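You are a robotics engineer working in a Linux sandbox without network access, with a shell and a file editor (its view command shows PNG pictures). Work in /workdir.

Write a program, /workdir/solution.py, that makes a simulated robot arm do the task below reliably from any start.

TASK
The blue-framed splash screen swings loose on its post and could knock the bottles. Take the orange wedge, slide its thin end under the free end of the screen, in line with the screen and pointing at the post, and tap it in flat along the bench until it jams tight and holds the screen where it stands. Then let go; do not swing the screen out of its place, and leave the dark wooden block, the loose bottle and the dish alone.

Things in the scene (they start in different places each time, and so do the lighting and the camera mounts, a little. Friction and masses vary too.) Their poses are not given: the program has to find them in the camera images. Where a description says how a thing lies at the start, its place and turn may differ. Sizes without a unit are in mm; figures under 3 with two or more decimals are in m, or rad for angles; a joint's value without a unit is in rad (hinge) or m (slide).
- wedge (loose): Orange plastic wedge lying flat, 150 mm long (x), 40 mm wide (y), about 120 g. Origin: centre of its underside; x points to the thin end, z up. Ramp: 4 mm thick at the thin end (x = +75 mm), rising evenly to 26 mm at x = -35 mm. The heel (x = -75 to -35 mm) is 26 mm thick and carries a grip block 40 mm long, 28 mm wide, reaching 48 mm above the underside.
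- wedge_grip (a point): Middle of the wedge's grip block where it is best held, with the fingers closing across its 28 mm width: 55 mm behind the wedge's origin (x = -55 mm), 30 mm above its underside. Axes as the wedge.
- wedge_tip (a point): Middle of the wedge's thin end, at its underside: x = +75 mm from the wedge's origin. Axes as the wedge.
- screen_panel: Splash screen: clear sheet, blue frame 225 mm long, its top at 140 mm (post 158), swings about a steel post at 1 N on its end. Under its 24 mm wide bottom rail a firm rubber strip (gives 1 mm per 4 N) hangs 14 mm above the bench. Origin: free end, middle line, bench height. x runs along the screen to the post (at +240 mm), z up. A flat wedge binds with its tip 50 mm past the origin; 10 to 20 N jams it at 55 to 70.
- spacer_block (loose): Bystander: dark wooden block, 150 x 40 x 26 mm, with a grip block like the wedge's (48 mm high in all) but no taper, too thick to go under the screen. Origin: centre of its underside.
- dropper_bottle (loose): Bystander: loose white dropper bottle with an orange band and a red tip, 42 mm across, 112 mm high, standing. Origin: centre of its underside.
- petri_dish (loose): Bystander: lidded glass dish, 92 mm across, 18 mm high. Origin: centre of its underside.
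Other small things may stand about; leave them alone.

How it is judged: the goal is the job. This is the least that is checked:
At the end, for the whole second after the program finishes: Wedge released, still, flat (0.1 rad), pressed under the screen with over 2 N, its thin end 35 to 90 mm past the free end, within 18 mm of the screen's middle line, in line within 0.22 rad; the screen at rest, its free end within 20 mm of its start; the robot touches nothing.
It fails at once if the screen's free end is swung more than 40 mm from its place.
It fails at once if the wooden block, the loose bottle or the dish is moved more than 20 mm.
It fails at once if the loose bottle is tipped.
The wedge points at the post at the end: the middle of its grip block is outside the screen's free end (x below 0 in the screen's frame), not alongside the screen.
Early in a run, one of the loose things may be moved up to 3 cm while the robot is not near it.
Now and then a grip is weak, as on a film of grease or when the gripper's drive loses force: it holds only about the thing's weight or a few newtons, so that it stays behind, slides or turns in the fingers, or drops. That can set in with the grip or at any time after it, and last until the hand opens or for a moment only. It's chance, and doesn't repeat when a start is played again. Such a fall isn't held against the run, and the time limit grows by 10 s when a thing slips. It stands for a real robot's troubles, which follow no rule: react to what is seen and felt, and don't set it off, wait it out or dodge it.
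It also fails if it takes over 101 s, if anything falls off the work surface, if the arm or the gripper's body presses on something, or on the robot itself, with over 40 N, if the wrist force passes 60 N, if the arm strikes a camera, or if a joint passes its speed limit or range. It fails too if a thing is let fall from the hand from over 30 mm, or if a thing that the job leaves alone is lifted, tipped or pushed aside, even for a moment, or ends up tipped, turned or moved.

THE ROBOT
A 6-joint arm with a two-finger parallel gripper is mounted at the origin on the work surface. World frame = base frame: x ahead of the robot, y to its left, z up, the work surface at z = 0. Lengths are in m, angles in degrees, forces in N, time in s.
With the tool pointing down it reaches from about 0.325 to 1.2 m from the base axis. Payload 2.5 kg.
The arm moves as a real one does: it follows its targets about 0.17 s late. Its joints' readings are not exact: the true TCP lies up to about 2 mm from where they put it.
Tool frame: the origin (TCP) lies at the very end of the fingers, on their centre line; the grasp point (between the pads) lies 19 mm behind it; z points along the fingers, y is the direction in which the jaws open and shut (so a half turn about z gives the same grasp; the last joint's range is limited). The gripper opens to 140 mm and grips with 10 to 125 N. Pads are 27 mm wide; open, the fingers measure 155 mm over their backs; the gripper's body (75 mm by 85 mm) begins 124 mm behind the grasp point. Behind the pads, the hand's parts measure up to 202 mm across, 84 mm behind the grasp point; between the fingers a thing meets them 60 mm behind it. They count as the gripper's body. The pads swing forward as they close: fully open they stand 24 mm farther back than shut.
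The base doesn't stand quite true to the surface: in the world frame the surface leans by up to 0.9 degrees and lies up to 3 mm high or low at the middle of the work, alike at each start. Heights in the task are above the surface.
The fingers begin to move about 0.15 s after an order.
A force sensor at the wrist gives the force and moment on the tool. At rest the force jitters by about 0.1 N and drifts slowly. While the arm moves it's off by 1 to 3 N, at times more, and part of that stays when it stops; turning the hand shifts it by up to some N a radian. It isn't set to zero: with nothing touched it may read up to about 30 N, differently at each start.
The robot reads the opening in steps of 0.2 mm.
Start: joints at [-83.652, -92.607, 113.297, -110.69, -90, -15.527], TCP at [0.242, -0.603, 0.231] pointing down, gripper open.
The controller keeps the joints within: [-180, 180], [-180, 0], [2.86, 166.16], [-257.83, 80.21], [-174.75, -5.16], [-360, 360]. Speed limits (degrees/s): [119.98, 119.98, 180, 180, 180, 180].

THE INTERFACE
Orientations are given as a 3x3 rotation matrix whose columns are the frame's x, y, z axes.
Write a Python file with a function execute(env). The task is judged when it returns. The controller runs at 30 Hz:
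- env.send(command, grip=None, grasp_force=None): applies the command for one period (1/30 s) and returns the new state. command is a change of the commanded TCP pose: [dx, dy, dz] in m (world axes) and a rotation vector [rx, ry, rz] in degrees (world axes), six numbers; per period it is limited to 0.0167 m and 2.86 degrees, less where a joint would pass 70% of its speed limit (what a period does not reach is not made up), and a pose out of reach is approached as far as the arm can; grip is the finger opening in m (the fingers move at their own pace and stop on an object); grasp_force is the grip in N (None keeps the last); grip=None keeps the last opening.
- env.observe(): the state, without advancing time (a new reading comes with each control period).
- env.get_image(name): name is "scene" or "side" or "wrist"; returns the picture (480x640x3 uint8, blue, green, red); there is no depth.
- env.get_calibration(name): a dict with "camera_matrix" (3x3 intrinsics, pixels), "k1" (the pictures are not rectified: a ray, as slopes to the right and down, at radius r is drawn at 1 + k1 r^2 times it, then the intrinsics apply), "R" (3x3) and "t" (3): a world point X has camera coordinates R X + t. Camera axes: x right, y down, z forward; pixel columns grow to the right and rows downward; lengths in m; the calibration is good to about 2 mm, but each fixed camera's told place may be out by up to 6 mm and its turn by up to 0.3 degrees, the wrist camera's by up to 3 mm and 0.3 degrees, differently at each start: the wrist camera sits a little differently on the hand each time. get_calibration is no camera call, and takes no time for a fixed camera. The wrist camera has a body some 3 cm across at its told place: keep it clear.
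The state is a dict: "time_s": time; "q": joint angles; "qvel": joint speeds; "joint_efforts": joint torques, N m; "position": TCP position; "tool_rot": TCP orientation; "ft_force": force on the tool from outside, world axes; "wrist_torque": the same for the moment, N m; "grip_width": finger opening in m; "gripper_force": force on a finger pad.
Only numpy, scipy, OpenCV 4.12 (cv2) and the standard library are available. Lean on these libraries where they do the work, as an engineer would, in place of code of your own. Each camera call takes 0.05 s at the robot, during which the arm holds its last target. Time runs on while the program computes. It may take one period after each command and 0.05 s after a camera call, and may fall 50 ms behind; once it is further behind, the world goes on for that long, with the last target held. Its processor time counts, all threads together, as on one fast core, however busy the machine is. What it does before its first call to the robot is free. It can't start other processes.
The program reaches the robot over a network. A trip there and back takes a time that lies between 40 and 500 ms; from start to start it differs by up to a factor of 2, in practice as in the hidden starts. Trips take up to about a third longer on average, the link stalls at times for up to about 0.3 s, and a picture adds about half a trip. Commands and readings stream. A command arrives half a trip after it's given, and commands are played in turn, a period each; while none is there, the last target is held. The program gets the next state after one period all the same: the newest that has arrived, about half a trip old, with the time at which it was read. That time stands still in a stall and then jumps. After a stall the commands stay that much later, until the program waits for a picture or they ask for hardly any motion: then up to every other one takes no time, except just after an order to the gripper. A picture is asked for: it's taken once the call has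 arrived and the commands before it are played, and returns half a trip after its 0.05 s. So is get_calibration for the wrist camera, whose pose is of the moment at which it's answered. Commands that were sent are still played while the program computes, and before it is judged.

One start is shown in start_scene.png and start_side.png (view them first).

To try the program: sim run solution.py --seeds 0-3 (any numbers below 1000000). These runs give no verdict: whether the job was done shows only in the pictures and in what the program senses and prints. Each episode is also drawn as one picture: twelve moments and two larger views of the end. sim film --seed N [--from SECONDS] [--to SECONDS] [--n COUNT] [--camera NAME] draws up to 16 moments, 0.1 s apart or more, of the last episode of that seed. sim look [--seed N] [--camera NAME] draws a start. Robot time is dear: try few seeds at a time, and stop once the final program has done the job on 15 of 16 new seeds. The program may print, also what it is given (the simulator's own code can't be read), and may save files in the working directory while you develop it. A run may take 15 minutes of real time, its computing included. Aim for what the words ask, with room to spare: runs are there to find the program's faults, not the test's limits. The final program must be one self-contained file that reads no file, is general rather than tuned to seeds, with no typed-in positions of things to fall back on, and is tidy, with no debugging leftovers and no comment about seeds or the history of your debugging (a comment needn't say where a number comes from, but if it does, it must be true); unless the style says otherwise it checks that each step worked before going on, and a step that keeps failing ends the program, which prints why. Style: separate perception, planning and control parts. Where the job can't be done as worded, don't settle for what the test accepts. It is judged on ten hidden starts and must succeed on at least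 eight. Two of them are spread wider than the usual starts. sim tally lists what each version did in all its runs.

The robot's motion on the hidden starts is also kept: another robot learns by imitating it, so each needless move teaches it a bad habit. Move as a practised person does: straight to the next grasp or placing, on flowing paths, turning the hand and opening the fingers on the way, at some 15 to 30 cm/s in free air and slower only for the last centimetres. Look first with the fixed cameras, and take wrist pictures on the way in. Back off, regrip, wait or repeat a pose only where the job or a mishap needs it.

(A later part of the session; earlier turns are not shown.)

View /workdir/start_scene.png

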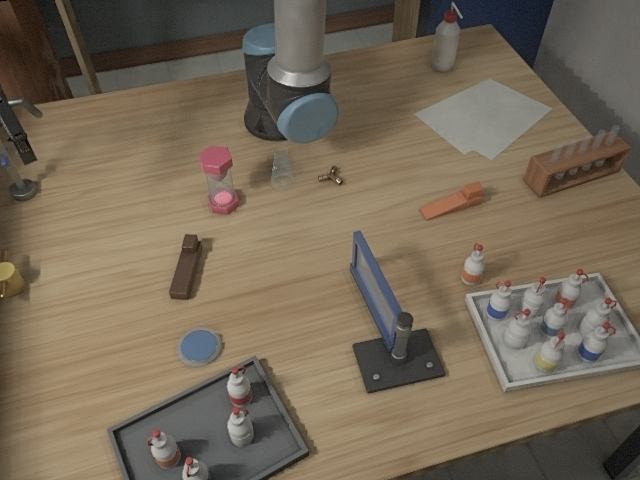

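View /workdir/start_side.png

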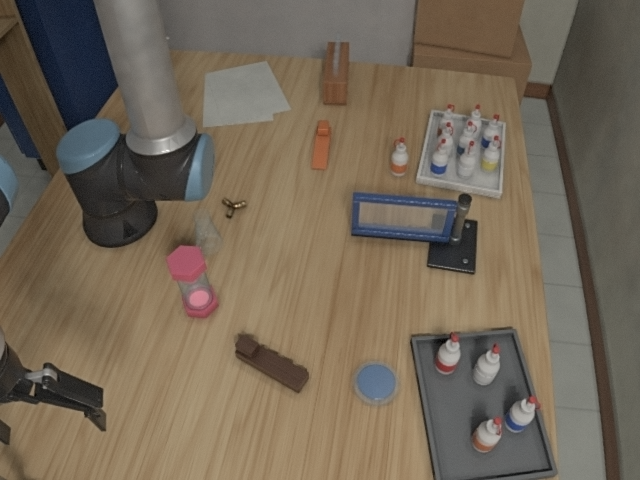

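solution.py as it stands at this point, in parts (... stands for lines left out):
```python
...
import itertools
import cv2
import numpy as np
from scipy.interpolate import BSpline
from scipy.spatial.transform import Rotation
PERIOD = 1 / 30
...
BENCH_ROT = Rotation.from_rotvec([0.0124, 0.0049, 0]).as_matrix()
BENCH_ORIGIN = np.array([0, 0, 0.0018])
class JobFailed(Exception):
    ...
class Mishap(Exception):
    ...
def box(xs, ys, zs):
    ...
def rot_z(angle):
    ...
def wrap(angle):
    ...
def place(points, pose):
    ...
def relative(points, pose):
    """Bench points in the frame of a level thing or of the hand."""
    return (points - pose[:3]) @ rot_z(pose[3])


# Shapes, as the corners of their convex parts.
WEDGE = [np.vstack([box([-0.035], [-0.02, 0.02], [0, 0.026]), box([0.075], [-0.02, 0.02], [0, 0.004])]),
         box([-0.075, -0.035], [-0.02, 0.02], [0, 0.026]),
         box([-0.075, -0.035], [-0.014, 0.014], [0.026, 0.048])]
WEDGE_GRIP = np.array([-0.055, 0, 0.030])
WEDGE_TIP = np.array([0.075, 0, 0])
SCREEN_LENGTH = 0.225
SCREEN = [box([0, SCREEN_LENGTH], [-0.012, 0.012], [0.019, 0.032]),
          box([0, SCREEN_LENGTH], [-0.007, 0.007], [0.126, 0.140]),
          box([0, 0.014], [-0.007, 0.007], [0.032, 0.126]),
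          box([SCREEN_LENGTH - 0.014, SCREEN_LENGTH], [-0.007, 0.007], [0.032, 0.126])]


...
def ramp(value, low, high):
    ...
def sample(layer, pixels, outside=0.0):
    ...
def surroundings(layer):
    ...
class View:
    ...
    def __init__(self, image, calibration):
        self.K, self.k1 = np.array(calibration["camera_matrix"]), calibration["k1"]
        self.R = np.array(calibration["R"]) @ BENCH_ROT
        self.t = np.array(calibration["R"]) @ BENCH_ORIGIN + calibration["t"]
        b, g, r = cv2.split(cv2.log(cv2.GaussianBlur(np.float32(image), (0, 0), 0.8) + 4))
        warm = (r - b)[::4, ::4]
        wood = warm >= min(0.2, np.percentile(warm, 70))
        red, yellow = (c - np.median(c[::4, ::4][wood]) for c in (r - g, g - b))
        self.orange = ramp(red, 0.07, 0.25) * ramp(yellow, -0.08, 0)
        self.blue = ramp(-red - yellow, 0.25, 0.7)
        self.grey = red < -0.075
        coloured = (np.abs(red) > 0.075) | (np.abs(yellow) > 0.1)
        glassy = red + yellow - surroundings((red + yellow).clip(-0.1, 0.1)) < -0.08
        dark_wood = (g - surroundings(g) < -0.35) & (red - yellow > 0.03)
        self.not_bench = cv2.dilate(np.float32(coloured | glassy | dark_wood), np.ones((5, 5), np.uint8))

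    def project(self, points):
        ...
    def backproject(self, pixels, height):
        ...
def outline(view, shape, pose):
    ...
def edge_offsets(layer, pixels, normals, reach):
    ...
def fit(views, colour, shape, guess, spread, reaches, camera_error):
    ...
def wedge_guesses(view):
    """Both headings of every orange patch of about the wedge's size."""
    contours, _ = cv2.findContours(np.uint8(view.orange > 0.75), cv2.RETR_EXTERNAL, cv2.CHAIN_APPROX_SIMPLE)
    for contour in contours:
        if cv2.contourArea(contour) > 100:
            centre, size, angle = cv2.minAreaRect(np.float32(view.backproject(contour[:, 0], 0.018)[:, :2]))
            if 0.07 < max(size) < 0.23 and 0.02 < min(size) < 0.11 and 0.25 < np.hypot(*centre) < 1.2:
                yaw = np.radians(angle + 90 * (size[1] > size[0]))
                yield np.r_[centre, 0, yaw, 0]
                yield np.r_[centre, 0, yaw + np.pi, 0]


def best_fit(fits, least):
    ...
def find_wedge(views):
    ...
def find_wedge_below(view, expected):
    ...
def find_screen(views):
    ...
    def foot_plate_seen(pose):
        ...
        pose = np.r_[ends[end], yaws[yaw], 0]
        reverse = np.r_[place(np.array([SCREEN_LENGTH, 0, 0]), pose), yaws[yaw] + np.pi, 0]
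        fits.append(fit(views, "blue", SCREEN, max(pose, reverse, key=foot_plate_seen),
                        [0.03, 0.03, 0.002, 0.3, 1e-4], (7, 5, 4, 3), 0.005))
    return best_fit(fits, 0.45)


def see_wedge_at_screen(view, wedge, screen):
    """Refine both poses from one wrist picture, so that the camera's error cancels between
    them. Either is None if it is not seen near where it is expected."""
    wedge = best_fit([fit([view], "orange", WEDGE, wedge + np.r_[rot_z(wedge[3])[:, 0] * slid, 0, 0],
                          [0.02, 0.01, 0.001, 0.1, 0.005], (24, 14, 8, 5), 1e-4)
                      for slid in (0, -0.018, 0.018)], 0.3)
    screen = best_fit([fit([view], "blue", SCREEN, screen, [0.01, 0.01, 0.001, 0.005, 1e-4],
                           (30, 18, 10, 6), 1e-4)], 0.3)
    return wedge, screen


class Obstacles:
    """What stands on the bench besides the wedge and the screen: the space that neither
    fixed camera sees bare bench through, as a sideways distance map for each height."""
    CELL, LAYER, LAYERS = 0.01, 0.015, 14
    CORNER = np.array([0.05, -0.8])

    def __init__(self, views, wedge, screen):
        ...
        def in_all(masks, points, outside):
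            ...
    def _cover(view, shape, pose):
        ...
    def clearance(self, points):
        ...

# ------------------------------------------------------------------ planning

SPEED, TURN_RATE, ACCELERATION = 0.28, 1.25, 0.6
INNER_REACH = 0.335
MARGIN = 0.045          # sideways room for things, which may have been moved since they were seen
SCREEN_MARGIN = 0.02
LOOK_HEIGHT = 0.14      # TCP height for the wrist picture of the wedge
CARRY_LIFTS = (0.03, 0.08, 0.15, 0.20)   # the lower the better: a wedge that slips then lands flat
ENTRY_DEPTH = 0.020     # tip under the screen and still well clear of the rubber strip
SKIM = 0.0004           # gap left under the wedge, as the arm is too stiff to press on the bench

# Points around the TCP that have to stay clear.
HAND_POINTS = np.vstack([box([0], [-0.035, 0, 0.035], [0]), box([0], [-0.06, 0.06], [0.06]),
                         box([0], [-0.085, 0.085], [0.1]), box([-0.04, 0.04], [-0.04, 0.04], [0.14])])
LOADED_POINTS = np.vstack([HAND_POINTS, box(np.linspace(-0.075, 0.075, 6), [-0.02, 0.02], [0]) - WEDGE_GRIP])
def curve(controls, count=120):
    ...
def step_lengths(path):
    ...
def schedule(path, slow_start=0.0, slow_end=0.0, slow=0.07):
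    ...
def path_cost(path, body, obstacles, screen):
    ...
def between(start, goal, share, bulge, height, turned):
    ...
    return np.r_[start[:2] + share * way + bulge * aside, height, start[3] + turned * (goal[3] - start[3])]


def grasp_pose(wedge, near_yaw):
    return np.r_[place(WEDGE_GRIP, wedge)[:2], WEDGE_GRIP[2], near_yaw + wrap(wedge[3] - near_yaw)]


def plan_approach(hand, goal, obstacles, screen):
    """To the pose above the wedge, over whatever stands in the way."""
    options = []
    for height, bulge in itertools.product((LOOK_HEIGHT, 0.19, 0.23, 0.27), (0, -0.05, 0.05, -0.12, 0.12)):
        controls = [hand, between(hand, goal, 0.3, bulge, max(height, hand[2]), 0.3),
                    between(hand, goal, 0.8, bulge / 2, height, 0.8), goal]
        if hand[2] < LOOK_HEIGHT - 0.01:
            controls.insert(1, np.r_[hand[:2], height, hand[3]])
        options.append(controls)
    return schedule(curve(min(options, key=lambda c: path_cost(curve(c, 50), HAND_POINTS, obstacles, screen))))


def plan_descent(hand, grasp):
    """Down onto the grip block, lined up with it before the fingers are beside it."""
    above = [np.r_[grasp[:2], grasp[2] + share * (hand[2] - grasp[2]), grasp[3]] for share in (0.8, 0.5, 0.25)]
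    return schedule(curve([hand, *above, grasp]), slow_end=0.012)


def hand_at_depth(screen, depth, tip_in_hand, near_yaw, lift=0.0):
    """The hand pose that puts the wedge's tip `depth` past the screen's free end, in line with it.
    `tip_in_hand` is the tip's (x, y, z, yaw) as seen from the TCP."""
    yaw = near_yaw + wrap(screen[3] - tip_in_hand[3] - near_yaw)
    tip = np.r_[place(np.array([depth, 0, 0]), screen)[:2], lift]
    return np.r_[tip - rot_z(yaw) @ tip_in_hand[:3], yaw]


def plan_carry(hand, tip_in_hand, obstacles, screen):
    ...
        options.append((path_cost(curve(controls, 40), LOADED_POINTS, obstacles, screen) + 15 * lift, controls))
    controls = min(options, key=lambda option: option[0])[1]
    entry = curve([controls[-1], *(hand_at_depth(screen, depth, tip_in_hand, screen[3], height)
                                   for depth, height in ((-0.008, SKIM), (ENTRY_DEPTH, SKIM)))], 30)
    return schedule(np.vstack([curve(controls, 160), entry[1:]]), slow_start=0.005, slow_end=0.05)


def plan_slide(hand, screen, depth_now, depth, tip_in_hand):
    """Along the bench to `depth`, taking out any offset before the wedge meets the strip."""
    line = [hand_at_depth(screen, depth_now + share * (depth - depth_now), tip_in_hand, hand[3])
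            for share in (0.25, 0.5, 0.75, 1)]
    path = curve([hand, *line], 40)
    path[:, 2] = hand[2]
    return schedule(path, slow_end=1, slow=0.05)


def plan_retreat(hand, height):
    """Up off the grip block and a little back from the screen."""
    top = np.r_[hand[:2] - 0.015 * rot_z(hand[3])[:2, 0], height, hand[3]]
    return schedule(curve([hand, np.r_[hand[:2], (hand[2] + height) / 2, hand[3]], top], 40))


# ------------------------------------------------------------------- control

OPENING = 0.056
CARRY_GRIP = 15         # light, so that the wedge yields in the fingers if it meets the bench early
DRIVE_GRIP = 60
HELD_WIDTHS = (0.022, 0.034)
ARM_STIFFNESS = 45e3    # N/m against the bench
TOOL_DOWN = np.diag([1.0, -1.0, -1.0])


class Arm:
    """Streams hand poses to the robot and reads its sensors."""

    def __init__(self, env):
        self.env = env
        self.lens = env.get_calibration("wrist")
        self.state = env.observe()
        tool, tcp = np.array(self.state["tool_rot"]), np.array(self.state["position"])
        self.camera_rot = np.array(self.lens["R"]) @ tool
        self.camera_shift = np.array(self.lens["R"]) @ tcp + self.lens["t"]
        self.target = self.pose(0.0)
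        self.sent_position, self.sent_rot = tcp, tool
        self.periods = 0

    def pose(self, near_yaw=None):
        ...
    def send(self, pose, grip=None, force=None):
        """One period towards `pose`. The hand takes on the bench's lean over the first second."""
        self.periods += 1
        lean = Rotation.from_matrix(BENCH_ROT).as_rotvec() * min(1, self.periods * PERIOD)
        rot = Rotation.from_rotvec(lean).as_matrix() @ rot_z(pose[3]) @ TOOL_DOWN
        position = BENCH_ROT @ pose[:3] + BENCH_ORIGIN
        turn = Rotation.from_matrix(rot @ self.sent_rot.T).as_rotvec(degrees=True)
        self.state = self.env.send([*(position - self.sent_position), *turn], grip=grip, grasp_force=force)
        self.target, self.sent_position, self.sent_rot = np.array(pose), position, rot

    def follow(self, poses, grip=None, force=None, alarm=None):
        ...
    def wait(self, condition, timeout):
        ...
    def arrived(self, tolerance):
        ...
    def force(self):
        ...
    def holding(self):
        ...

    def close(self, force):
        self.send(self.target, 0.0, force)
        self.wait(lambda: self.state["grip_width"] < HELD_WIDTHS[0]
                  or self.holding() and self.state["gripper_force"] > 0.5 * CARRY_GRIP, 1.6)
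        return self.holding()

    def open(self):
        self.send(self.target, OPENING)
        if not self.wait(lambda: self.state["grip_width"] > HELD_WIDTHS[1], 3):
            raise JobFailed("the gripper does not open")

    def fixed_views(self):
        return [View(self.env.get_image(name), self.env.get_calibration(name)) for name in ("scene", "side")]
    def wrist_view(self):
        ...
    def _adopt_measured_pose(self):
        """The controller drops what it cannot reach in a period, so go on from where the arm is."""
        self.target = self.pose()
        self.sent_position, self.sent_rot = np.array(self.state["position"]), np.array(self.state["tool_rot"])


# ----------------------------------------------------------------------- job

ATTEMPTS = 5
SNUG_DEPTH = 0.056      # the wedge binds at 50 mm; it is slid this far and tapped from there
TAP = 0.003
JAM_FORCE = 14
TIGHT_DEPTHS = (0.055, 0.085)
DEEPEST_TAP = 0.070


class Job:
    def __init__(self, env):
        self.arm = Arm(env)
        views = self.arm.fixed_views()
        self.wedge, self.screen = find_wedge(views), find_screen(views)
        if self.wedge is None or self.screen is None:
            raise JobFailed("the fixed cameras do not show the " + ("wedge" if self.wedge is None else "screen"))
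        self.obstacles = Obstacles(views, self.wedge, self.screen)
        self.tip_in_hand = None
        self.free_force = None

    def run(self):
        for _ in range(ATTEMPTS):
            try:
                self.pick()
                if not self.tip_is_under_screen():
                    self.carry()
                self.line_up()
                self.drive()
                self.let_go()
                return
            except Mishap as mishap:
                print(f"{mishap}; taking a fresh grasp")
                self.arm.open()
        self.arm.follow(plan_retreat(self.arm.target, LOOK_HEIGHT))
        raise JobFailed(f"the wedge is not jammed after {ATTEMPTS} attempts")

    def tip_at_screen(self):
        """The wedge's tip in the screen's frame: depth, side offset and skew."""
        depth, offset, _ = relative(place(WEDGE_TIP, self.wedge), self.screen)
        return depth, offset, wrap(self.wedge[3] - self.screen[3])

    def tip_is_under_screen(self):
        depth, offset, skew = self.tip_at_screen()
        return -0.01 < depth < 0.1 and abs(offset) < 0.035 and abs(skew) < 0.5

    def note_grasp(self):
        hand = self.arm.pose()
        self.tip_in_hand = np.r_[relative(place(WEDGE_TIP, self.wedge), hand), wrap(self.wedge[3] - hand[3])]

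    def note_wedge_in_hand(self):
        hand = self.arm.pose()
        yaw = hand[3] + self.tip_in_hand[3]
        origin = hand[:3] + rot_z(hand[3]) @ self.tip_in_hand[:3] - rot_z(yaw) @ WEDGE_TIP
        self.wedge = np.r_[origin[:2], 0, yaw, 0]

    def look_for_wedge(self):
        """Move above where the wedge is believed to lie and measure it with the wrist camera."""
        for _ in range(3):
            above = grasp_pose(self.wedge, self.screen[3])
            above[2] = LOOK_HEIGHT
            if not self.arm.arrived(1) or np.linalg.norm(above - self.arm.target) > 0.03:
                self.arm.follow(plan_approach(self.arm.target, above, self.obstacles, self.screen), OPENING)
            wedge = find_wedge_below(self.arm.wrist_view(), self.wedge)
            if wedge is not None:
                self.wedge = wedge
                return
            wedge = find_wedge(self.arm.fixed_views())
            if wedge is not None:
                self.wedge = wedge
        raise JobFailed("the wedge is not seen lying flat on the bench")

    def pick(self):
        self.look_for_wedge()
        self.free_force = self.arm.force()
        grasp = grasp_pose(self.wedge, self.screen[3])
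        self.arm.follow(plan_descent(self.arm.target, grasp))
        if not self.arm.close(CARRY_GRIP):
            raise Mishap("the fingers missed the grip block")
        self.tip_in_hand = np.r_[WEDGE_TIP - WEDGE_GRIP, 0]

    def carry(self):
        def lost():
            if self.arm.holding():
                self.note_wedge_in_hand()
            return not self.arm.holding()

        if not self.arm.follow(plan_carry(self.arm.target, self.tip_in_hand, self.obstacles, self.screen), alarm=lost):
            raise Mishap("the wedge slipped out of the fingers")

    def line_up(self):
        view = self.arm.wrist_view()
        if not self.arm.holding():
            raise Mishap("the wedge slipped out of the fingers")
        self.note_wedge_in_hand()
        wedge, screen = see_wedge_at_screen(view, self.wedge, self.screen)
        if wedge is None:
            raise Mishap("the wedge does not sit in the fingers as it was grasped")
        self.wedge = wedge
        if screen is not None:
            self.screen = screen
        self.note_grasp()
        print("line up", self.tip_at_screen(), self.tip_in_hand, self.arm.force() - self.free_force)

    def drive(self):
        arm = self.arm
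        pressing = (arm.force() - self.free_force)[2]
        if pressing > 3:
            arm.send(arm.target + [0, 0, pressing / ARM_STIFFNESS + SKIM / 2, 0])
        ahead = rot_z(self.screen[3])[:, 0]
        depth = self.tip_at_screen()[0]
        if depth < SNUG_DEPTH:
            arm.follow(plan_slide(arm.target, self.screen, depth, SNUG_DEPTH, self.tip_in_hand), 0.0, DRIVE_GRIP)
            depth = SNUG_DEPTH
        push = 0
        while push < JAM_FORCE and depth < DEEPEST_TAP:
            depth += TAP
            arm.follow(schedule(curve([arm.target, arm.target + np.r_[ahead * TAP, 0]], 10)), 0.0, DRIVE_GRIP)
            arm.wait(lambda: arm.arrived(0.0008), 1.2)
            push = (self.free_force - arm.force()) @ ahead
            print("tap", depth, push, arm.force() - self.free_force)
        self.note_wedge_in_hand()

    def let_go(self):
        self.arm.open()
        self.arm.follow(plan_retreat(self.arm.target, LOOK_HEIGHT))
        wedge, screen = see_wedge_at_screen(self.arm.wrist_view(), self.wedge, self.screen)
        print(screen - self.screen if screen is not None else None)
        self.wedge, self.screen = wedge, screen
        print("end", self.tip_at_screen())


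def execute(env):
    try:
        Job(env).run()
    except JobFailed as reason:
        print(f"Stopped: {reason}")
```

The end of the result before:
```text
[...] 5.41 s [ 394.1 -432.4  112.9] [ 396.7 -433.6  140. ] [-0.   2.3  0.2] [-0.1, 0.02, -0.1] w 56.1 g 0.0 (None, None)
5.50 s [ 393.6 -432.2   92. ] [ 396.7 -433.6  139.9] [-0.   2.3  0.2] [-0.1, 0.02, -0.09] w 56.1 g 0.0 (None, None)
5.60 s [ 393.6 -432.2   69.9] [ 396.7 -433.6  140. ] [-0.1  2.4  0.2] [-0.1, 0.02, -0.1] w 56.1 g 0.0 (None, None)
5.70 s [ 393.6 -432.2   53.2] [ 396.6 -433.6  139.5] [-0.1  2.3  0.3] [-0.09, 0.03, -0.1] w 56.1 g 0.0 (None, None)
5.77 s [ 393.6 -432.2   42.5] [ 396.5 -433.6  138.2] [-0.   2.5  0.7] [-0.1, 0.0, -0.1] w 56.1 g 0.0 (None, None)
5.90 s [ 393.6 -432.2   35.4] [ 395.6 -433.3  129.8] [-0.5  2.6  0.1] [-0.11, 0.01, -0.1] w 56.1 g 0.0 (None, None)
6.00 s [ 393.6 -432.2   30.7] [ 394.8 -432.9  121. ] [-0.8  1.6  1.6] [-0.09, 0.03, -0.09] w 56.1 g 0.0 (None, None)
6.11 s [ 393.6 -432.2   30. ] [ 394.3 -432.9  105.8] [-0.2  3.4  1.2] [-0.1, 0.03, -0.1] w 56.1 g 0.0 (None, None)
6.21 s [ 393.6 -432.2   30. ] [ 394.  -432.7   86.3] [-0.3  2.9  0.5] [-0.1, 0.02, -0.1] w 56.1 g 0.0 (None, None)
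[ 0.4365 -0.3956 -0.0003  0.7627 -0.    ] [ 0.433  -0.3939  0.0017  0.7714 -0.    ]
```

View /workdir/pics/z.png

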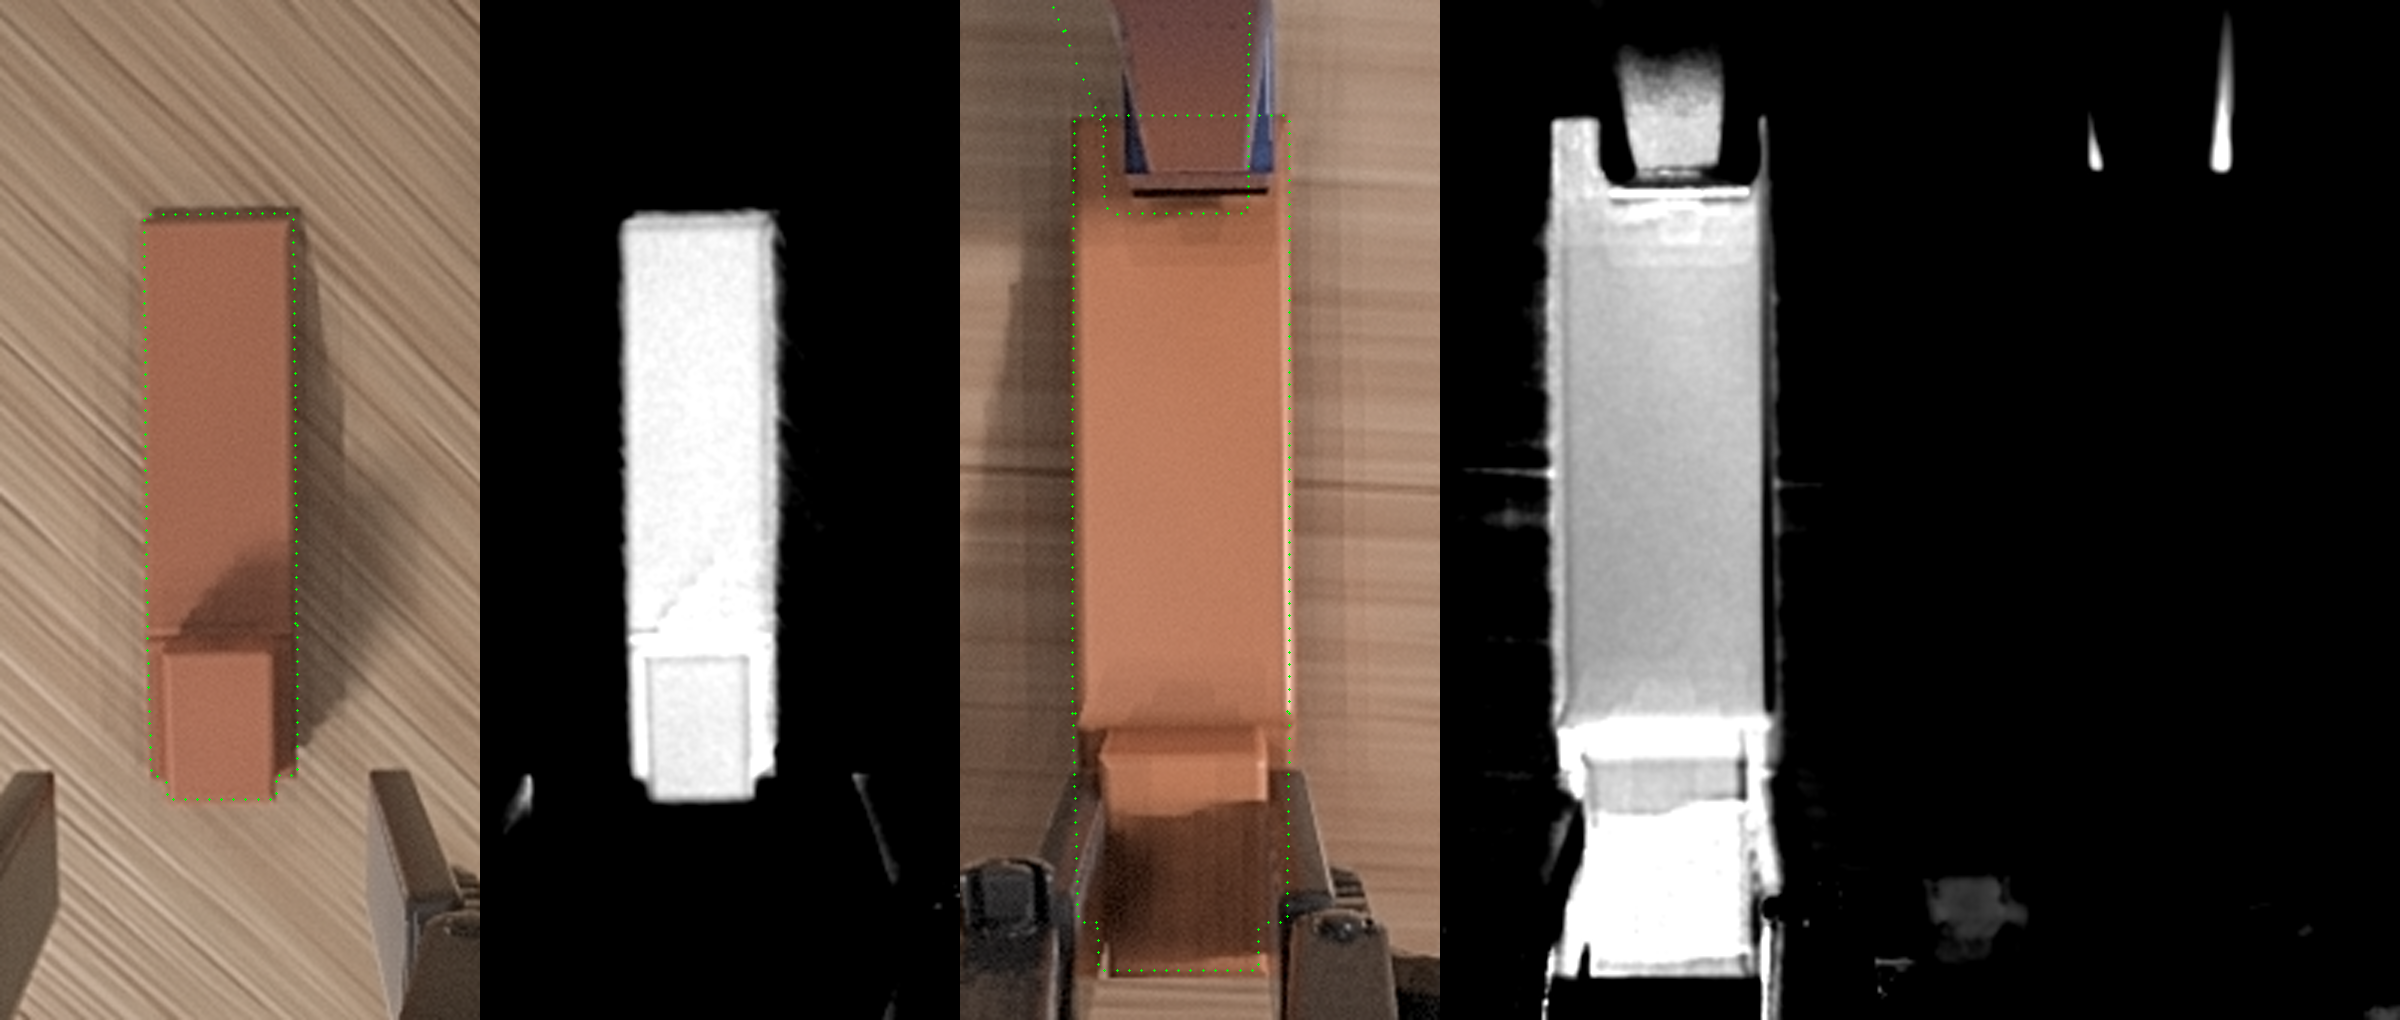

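```bash
cd /workdir; sim film --seed 1 --from 4.0 --to 5.5 --n 16 --camera wrist;  sim film --seed 0 --from 1 --to 7 --n 16 --camera scene
```

```text
picture: /workdir/pics/part_0_1.png
picture: /workdir/pics/part_1_0.png
```

View /workdir/pics/part_0_1.png

View /workdir/pics/part_1_0.png

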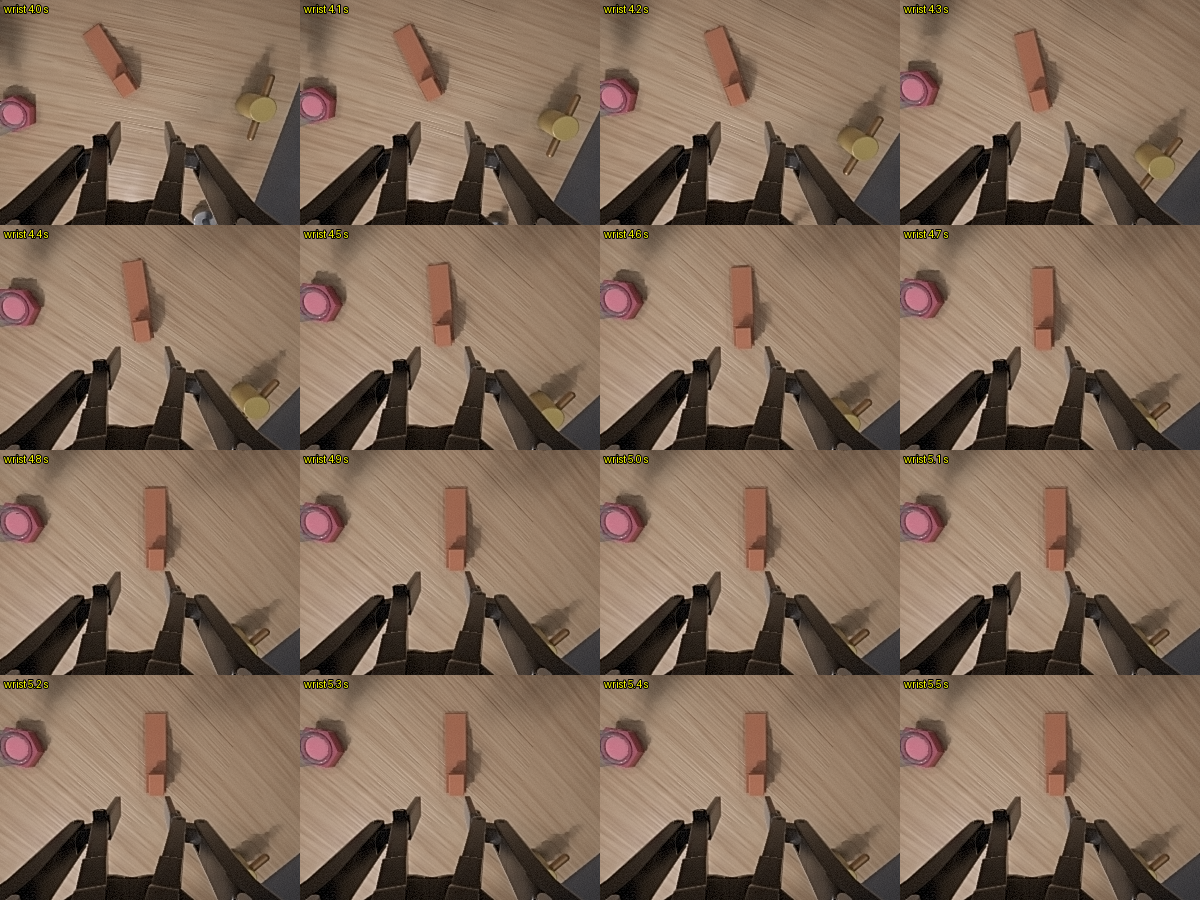

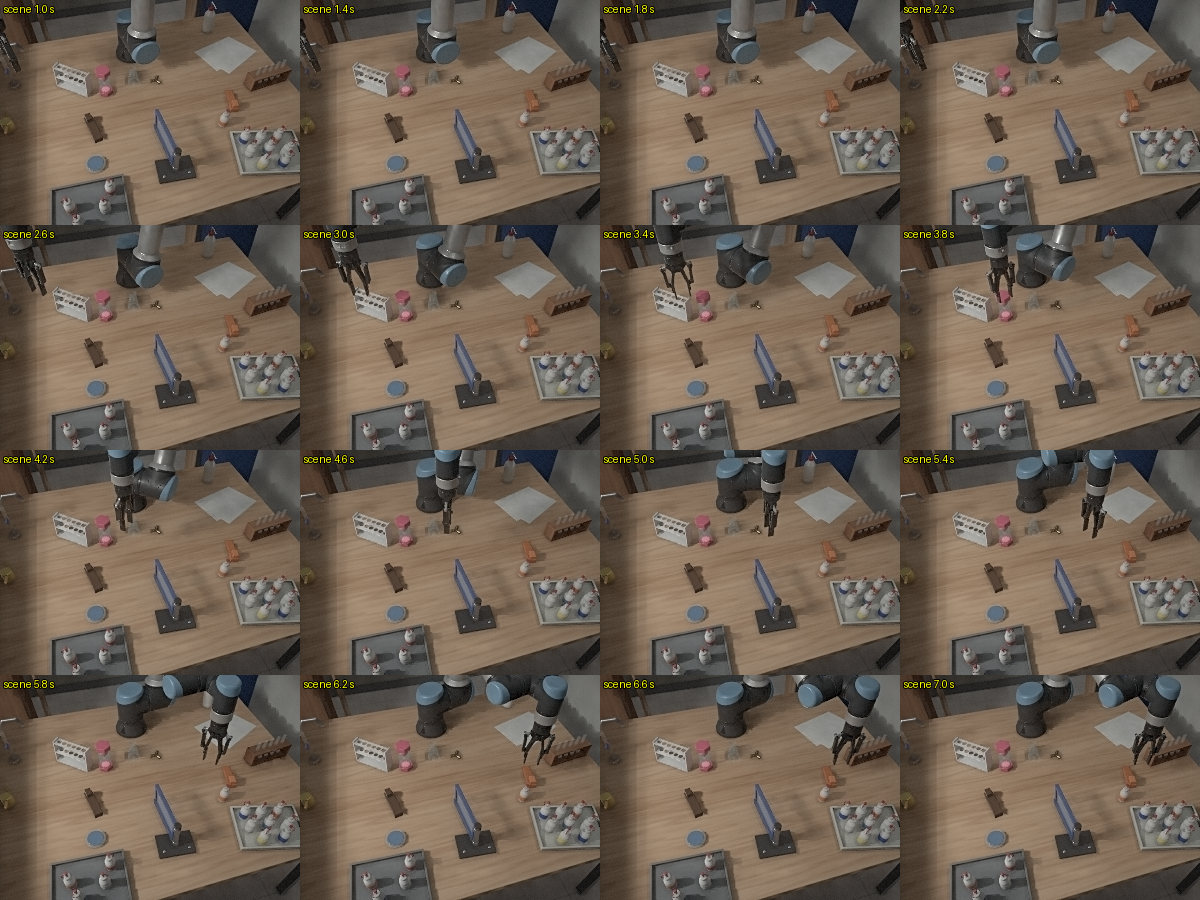

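```bash
cd /workdir; python3 - <<'E'
s=open('solution.py').read()
def rep(a,b):
    global s
    assert s.count(a)==1,a
    s=s.replace(a,b)
def cut(a,b,new):
    global s
    i=s.index(a);j=s.index(b,i);s=s[:i]+new+s[j:]
rep("ramp(red, 0.07, 0.25)","ramp(red, 0.07, 0.2)")
rep("view.orange > 0.75","view.orange > 0.9")
rep('''          box([SCREEN_LENGTH - 0.014, SCREEN_LENGTH], [-0.007, 0.007], [0.032, 0.126])]
''','''          box([SCREEN_LENGTH - 0.014, SCREEN_LENGTH], [-0.007, 0.007], [0.032, 0.126])]
SCREEN_TOP = [box([0, 0.1], [-0.007, 0.007], [0.140])]
''')
cut("def see_wedge_at_screen","class Obstacles",'''def see_wedge_at_screen(view, wedge):
    """The wedge near where it is expected, its thin end hidden by the screen; None if it is not seen.
    How far along it lies shows at the back edge of the grip block."""
    back_edge = box([-0.075], np.linspace(-0.008, 0.008, 9), [0.048])
    pixels = view.project(place(back_edge, wedge))
    per_metre = (view.project(place(back_edge - [0.001, 0, 0], wedge)) - pixels).mean(0) / 0.001
    scale = np.linalg.norm(per_metre)
    offsets = edge_offsets(view.orange, pixels, np.tile(per_metre / scale, (len(pixels), 1)), round(0.035 * scale))
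    if np.isfinite(offsets).sum() < 3:
        return None
    guess = wedge - np.r_[rot_z(wedge[3])[:, 0] * np.nanmedian(offsets) / scale, 0, 0]
    return best_fit([fit([view], "orange", WEDGE, guess, [0.01, 0.01, 5e-4, 0.1, 1e-4], (14, 8, 5), 1e-4)], 0.3)


def see_screen_below(view, screen):
    """The screen's place from its top rail, as its upright faces mirror the wedge; None if it is
    not seen. Too little of it is in the picture to improve on its heading."""
    return best_fit([fit([view], "blue", SCREEN_TOP, screen, [0.01, 0.01, 1e-4, 0.003, 1e-4],
                         (45, 25, 12, 6), 1e-4)], 0.4)


''')
cut("LOOK_HEIGHT = ","def curve",'''LOOK_HEIGHT = 0.068     # TCP height of the last look: this close, nothing else moves the wedge
CLEAR_HEIGHT = 0.10
CARRY_LIFTS = (0.012, 0.06, 0.15, 0.20)   # the lower the better: a wedge that slips then stays flat
ENTRY_DEPTH = 0.035     # tip under the screen, clear of the rubber strip, the top rail in view
BIND_DEPTH = 0.050
SKIM = 0.0007           # gap left under the wedge, as the arm is too stiff to press on the bench
OPENINGS = (0.09, 0.07, 0.052)


def hand_points(opening):
    """Points around the TCP that have to stay clear."""
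    half = opening / 2
    return np.vstack([box([0], [-half - 0.008, 0, half + 0.008], [0]), box([0], [-half - 0.03, half + 0.03], [0.06]),
                      box([0], [-0.085, 0.085], [0.1]), box([-0.04, 0.04], [-0.04, 0.04], [0.14])])


WEDGE_FOOTPRINT = box(np.linspace(-0.075, 0.075, 6), [-0.02, 0.02], [0])
LOADED_POINTS = np.vstack([hand_points(0.028), WEDGE_FOOTPRINT - WEDGE_GRIP])


''')
cut("def plan_approach","def hand_at_depth",'''def choose_opening(grasp, obstacles):
    """The widest opening that leaves room for the things around the grasp."""
    for opening in OPENINGS:
        if obstacles.clearance(place(hand_points(opening), np.r_[grasp, 0])).min() >= MARGIN:
            break
    return opening


def plan_approach(hand, goal, opening, obstacles, screen):
    """To the pose above the wedge, over whatever stands in the way."""
    options = []
    for height, bulge in itertools.product((CLEAR_HEIGHT, 0.15, 0.19, 0.23, 0.27), (0, -0.05, 0.05, -0.12, 0.12)):
        controls = [hand, between(hand, goal, 0.3, bulge, max(height, hand[2]), 0.3),
                    between(hand, goal, 0.75, bulge / 2, height, 0.8),
                    np.r_[goal[:2], (height + goal[2]) / 2, goal[3]], goal]
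        if hand[2] < CLEAR_HEIGHT:
            controls.insert(1, np.r_[hand[:2], height, hand[3]])
        options.append((path_cost(curve(controls, 60), hand_points(opening), obstacles, screen), controls))
    return schedule(curve(min(options, key=lambda option: option[0])[1]))


def plan_descent(hand, grasp):
    """Down onto the grip block, lined up with it before the fingers are beside it."""
    above = [np.r_[grasp[:2], grasp[2] + share * (hand[2] - grasp[2]), grasp[3]] for share in (0.9, 0.6, 0.3)]
    return schedule(curve([hand, *above, grasp]), slow_end=0.012)


''')
cut("def plan_slide","def plan_retreat",'''def plan_slide(hand, screen, tip, depth, tip_in_hand, height):
    """Along the bench to `depth` with the TCP at `height`. `tip` is the wedge's depth, offset and
    skew now. It is lined up while clear of the strip, so that it does not drag the screen along."""
    start = tip[0]
    controls = [hand]
    if start > BIND_DEPTH - 0.004 or abs(tip[2]) > 0.3:
        ahead = np.r_[rot_z(screen[3] + tip[2])[:, 0], 0]
        if abs(tip[1]) < 0.01 and abs(tip[2]) < 0.1:
            controls += [hand + ahead * share * (depth - start) for share in (0.5, 1)]
            start = None
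        else:
            controls += [hand - ahead * max(start - 0.01, 0)] * 2
            start = min(start, 0.01)
    if start is not None:
        controls += [hand_at_depth(screen, start + share * (depth - start), tip_in_hand, hand[3])
                     for share in (0.25, 0.5, 0.75, 1)]
    return schedule(curve([hand, *(np.r_[c[:2], height, c[3]] for c in controls[1:])], 60), slow_end=1, slow=0.05)


''')
cut("def plan_retreat","# ------------------------------------------------------------------- control",'''def plan_retreat(hand):
    """Straight up off the grip block."""
    return schedule(curve([hand, np.r_[hand[:2], CLEAR_HEIGHT, hand[3]]], 40))


''')
rep("OPENING = 0.056\n","")
rep("DRIVE_GRIP = 60","DRIVE_GRIP = 40")
rep("ARM_STIFFNESS = 45e3    # N/m against the bench","VERTICAL_STIFFNESS, SIDEWAYS_STIFFNESS = 45e3, 22e3     # of the arm, N/m")
rep('''        self.periods = 0

''','''        self.forces = []        # one reading for each period sent

''')
rep('''        self.periods += 1
''','')
rep("min(1, self.periods * PERIOD)","min(1, len(self.forces) * PERIOD)")
rep('''np.array(pose), position, rot
''','''np.array(pose), position, rot
        self.forces.append(self.force())
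''')
rep('''> 0.5 * CARRY_GRIP, 1.6)''','''> 1, 1.6)''')
rep('''    def open(self):
        self.send(self.target, OPENING)''','''    def open(self):
        self.send(self.target, OPENINGS[-1])''')
cut("ATTEMPTS = 5","def execute",'''ATTEMPTS = 5
WEDGE_WEIGHT = 1.2
SNUG_DEPTH = 0.055      # the wedge is slid this far and tapped from there
TAP = 0.004
JAM_FORCE, MOST_FORCE = 12, 22
TAPPED_DEPTHS = (0.061, 0.070)      # tapping ends between these, once the wedge resists
TIGHT_DEPTHS = (0.056, 0.085)


class Job:
    def __init__(self, env):
        self.arm = Arm(env)
        views = self.arm.fixed_views()
        self.wedge, self.screen = find_wedge(views), find_screen(views)
        if self.wedge is None or self.screen is None:
            raise JobFailed("the fixed cameras do not show the " + ("wedge" if self.wedge is None else "screen"))
        self.obstacles = Obstacles(views, self.wedge, self.screen)
        self.wedge_just_seen = False
        self.tip_in_hand = None
        self.hanging_force = None

    def run(self):
        for _ in range(ATTEMPTS):
            try:
                self.pick()
                self.bring_under_screen()
                self.line_up()
                jammed = self.tap_in()
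                self.let_go(jammed)
                return
            except Mishap as mishap:
                print(f"Mishap: {mishap}")
                self.arm.open()
        self.arm.follow(plan_retreat(self.arm.target))
        raise JobFailed(f"the wedge is not jammed after {ATTEMPTS} attempts")

    def tip(self):
        """The wedge's tip in the screen's frame: depth, side offset and skew."""
        depth, offset, _ = relative(place(WEDGE_TIP, self.wedge), self.screen)
        return depth, offset, wrap(self.wedge[3] - self.screen[3])

    def wedge_is_at_screen(self):
        x, y, _ = relative(place(WEDGE_FOOTPRINT, self.wedge), self.screen).T
        return np.any((x > -0.015) & (x < SCREEN_LENGTH) & (np.abs(y) < 0.03))

    def pressing(self):
        """How hard the hand presses the wedge on the bench."""
        return self.arm.force()[2] - self.hanging_force

    def track_held_wedge(self):
        """Keep the wedge's place up to date with the hand; False once it has left the fingers."""
        if self.arm.holding():
            hand = self.arm.pose()
            yaw = hand[3] + self.tip_in_hand[3]
            origin = hand[:3] + rot_z(hand[3]) @ self.tip_in_hand[:3] - rot_z(yaw) @ WEDGE_TIP
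            self.wedge = np.r_[origin[:2], 0, yaw, 0]
        return self.arm.holding()

    def move_wedge(self, poses, force):
        if not self.arm.follow(poses, 0.0, force, alarm=lambda: not self.track_held_wedge()):
            raise Mishap("the wedge slipped out of the fingers")

    def measure_at_screen(self, view):
        """Update wedge and screen from one picture, so that the camera's error cancels between them."""
        wedge, screen = see_wedge_at_screen(view, self.wedge), see_screen_below(view, self.screen)
        print("  d", None if wedge is None else wedge - self.wedge, None if screen is None else screen - self.screen)
        if screen is not None:
            self.screen = screen
        if wedge is not None:
            self.wedge = wedge
        return wedge is not None

    def look_for_wedge(self):
        """Move close above where the wedge is believed to lie and measure it with the wrist camera."""
        for _ in range(3):
            grasp = grasp_pose(self.wedge, self.screen[3])
            above, opening = np.r_[grasp[:2], LOOK_HEIGHT, grasp[3]], choose_opening(grasp, self.obstacles)
            self.arm.follow(plan_approach(self.arm.target, above, opening, self.obstacles, self.screen), opening)
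            view = self.arm.wrist_view()
            if self.wedge_is_at_screen() and self.measure_at_screen(view):
                return
            wedge = find_wedge_below(view, self.wedge)
            if wedge is not None:
                print("  look", wedge - self.wedge, opening)
                self.wedge = wedge
                return
            wedge = find_wedge(self.arm.fixed_views())
            if wedge is not None:
                self.wedge = wedge
        raise JobFailed("the wedge is not seen lying flat on the bench")

    def pick(self):
        if not self.wedge_just_seen:
            self.look_for_wedge()
        self.wedge_just_seen = False
        self.hanging_force = self.arm.force()[2] - WEDGE_WEIGHT
        self.arm.follow(plan_descent(self.arm.target, grasp_pose(self.wedge, self.arm.target[3])))
        if not self.arm.close(CARRY_GRIP):
            raise Mishap("the fingers missed the grip block")
        self.tip_in_hand = np.r_[WEDGE_TIP - WEDGE_GRIP, 0]

    def bring_under_screen(self):
        hand = self.arm.target
        if not self.wedge_is_at_screen():
            self.move_wedge(plan_carry(hand, self.tip_in_hand, self.obstacles, self.screen), CARRY_GRIP)
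        elif self.tip()[0] < ENTRY_DEPTH - 0.005:
            self.move_wedge(plan_slide(hand, self.screen, self.tip(), ENTRY_DEPTH, self.tip_in_hand,
                                       hand[2] + SKIM), CARRY_GRIP)

    def line_up(self):
        """Measure how the wedge sits in the fingers and under the screen."""
        view = self.arm.wrist_view()
        if not self.track_held_wedge():
            raise Mishap("the wedge slipped out of the fingers")
        seen = self.measure_at_screen(view)
        hand = self.arm.pose()
        self.tip_in_hand = np.r_[relative(place(WEDGE_TIP, self.wedge), hand), wrap(self.wedge[3] - hand[3])]
        print("line up", np.array(self.tip()), self.tip_in_hand, self.pressing())
        if not seen or abs(self.tip_in_hand[0] - (WEDGE_TIP - WEDGE_GRIP)[0]) > 0.012:
            raise Mishap("the wedge has shifted in the fingers")

    def tap_in(self):
        """Slide the wedge snug, then drive it on in short taps until it resists; True if it does.
        Pushing bends the arm towards the bench, so each stroke also takes that load off."""
        arm, ahead, depth = self.arm, rot_z(self.screen[3])[:, 0], self.tip()[0]
        free_since = len(arm.forces) - 15
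        height = max(arm.target[2], WEDGE_GRIP[2] + SKIM) + max(self.pressing(), 0) / VERTICAL_STIFFNESS + SKIM / 2
        slide = plan_slide(arm.target, self.screen, self.tip(), max(SNUG_DEPTH, depth + 0.001), self.tip_in_hand, height)
        self.move_wedge(slide, DRIVE_GRIP)
        depth, relief = max(SNUG_DEPTH, depth + 0.001), 0.0

        def push():
            return np.percentile(np.array(arm.forces[free_since:]) @ ahead, 85) - arm.force() @ ahead

        while True:
            depth += TAP
            self.move_wedge(schedule(curve([arm.target, arm.target + np.r_[ahead[:2] * TAP, relief, 0]], 10)), DRIVE_GRIP)
            arm.wait(lambda: arm.arrived(0.0005 + push() / SIDEWAYS_STIFFNESS), 1.2)
            self.track_held_wedge()
            pressing = max(self.pressing(), 0)
            relief, resistance = pressing / VERTICAL_STIFFNESS, push() - 0.4 * pressing
            print("  tap %.4f push %.1f press %.1f" % (depth, push(), self.pressing()), arm.state["time_s"])
            if resistance >= MOST_FORCE or resistance >= JAM_FORCE and depth >= TAPPED_DEPTHS[0]:
                return True
            if depth >= TAPPED_DEPTHS[1] or depth >= TAPPED_DEPTHS[0] and resistance < JAM_FORCE / 3:
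                return False

    def let_go(self, jammed):
        """Release, rise, and check that the wedge stays in as far as it should."""
        self.arm.open()
        self.arm.follow(plan_retreat(self.arm.target))
        self.wedge_just_seen = self.measure_at_screen(self.arm.wrist_view())
        if not self.wedge_just_seen:
            raise Mishap("the wedge is not seen under the screen")
        depth, offset, skew = self.tip()
        report = f"{depth * 1e3:.0f} mm under the screen, {offset * 1e3:.0f} mm aside, {skew:.2f} rad askew"
        least = TIGHT_DEPTHS[0] if jammed else TAPPED_DEPTHS[0]
        if not (least < depth < TIGHT_DEPTHS[1] and abs(offset) < 0.013 and abs(skew) < 0.15):
            raise Mishap(f"the wedge is not home: {report}")
        print(f"Done: the wedge is jammed {report}")


''')
open('solution.py','w').write(s)
E
cat solution.py wrap.txt > dev.py; sim run dev.py --seeds 0-1
```

```text
seed 0: ran (22.9 s, 0.19 s of it while the program computed)
  peaks (forces smoothed over 0.04 s; joint_speed as a share of its limit): {'wrist_N': 21.42, 'joint_speed': 0.33}
  printed:
    r220208_6473
      look [ 0.0099 -0.0211  0.0011  0.0024 -0.    ] 0.09
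      d [-0.0024  0.0005 -0.0009  0.0176  0.    ] None
    line up [0.0324 0.002  0.0176] [ 0.1276  0.0019 -0.0315  0.0176] -0.014454932504031959
      tap 0.0590 push 8.1 press 4.1 15.0833
      tap 0.0630 push 10.6 press 5.5 16.5167
      tap 0.0670 push 13.4 press 6.9 17.9583
      tap 0.0710 push 18.7 press 11.0 19.3833
      d [ 0.0013 -0.0001  0.0001 -0.0104 -0.    ] [ 0.0035 -0.0042  0.      0.0002 -0.    ]
    Done: the wedge is jammed 67 mm under the screen, 4 mm aside, -0.01 rad askew
seed 1: ran (19.81 s, 0.14 s of it while the program computed)
  peaks (forces smoothed over 0.04 s; joint_speed as a share of its limit): {'wrist_N': 17.81, 'joint_speed': 0.32}
  printed:
    r220208_6474
      look [-0.0043  0.0017  0.002   0.0102 -0.    ] 0.09
      d [-0.0008  0.0014  0.0007 -0.0001 -0.    ] None
    line up [ 0.034   0.0014 -0.0002] [ 0.1292  0.0014 -0.0299 -0.0001] -0.29678828485620645
      tap 0.0590 push 9.5 press 4.6 12.8083
      tap 0.0630 push 11.6 press 5.5 14.25
      tap 0.0670 push 16.1 press 8.8 15.6833
      d [-0.0006  0.0004  0.0002  0.0006  0.    ] [-0.0023 -0.0003  0.      0.0011 -0.    ]
    Done: the wedge is jammed 67 mm under the screen, 1 mm aside, -0.00 rad askew
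seed 0 drawn, picture: /workdir/pics/film_20_0.png
seed 1 drawn, picture: /workdir/pics/film_20_1.png
2 run
```

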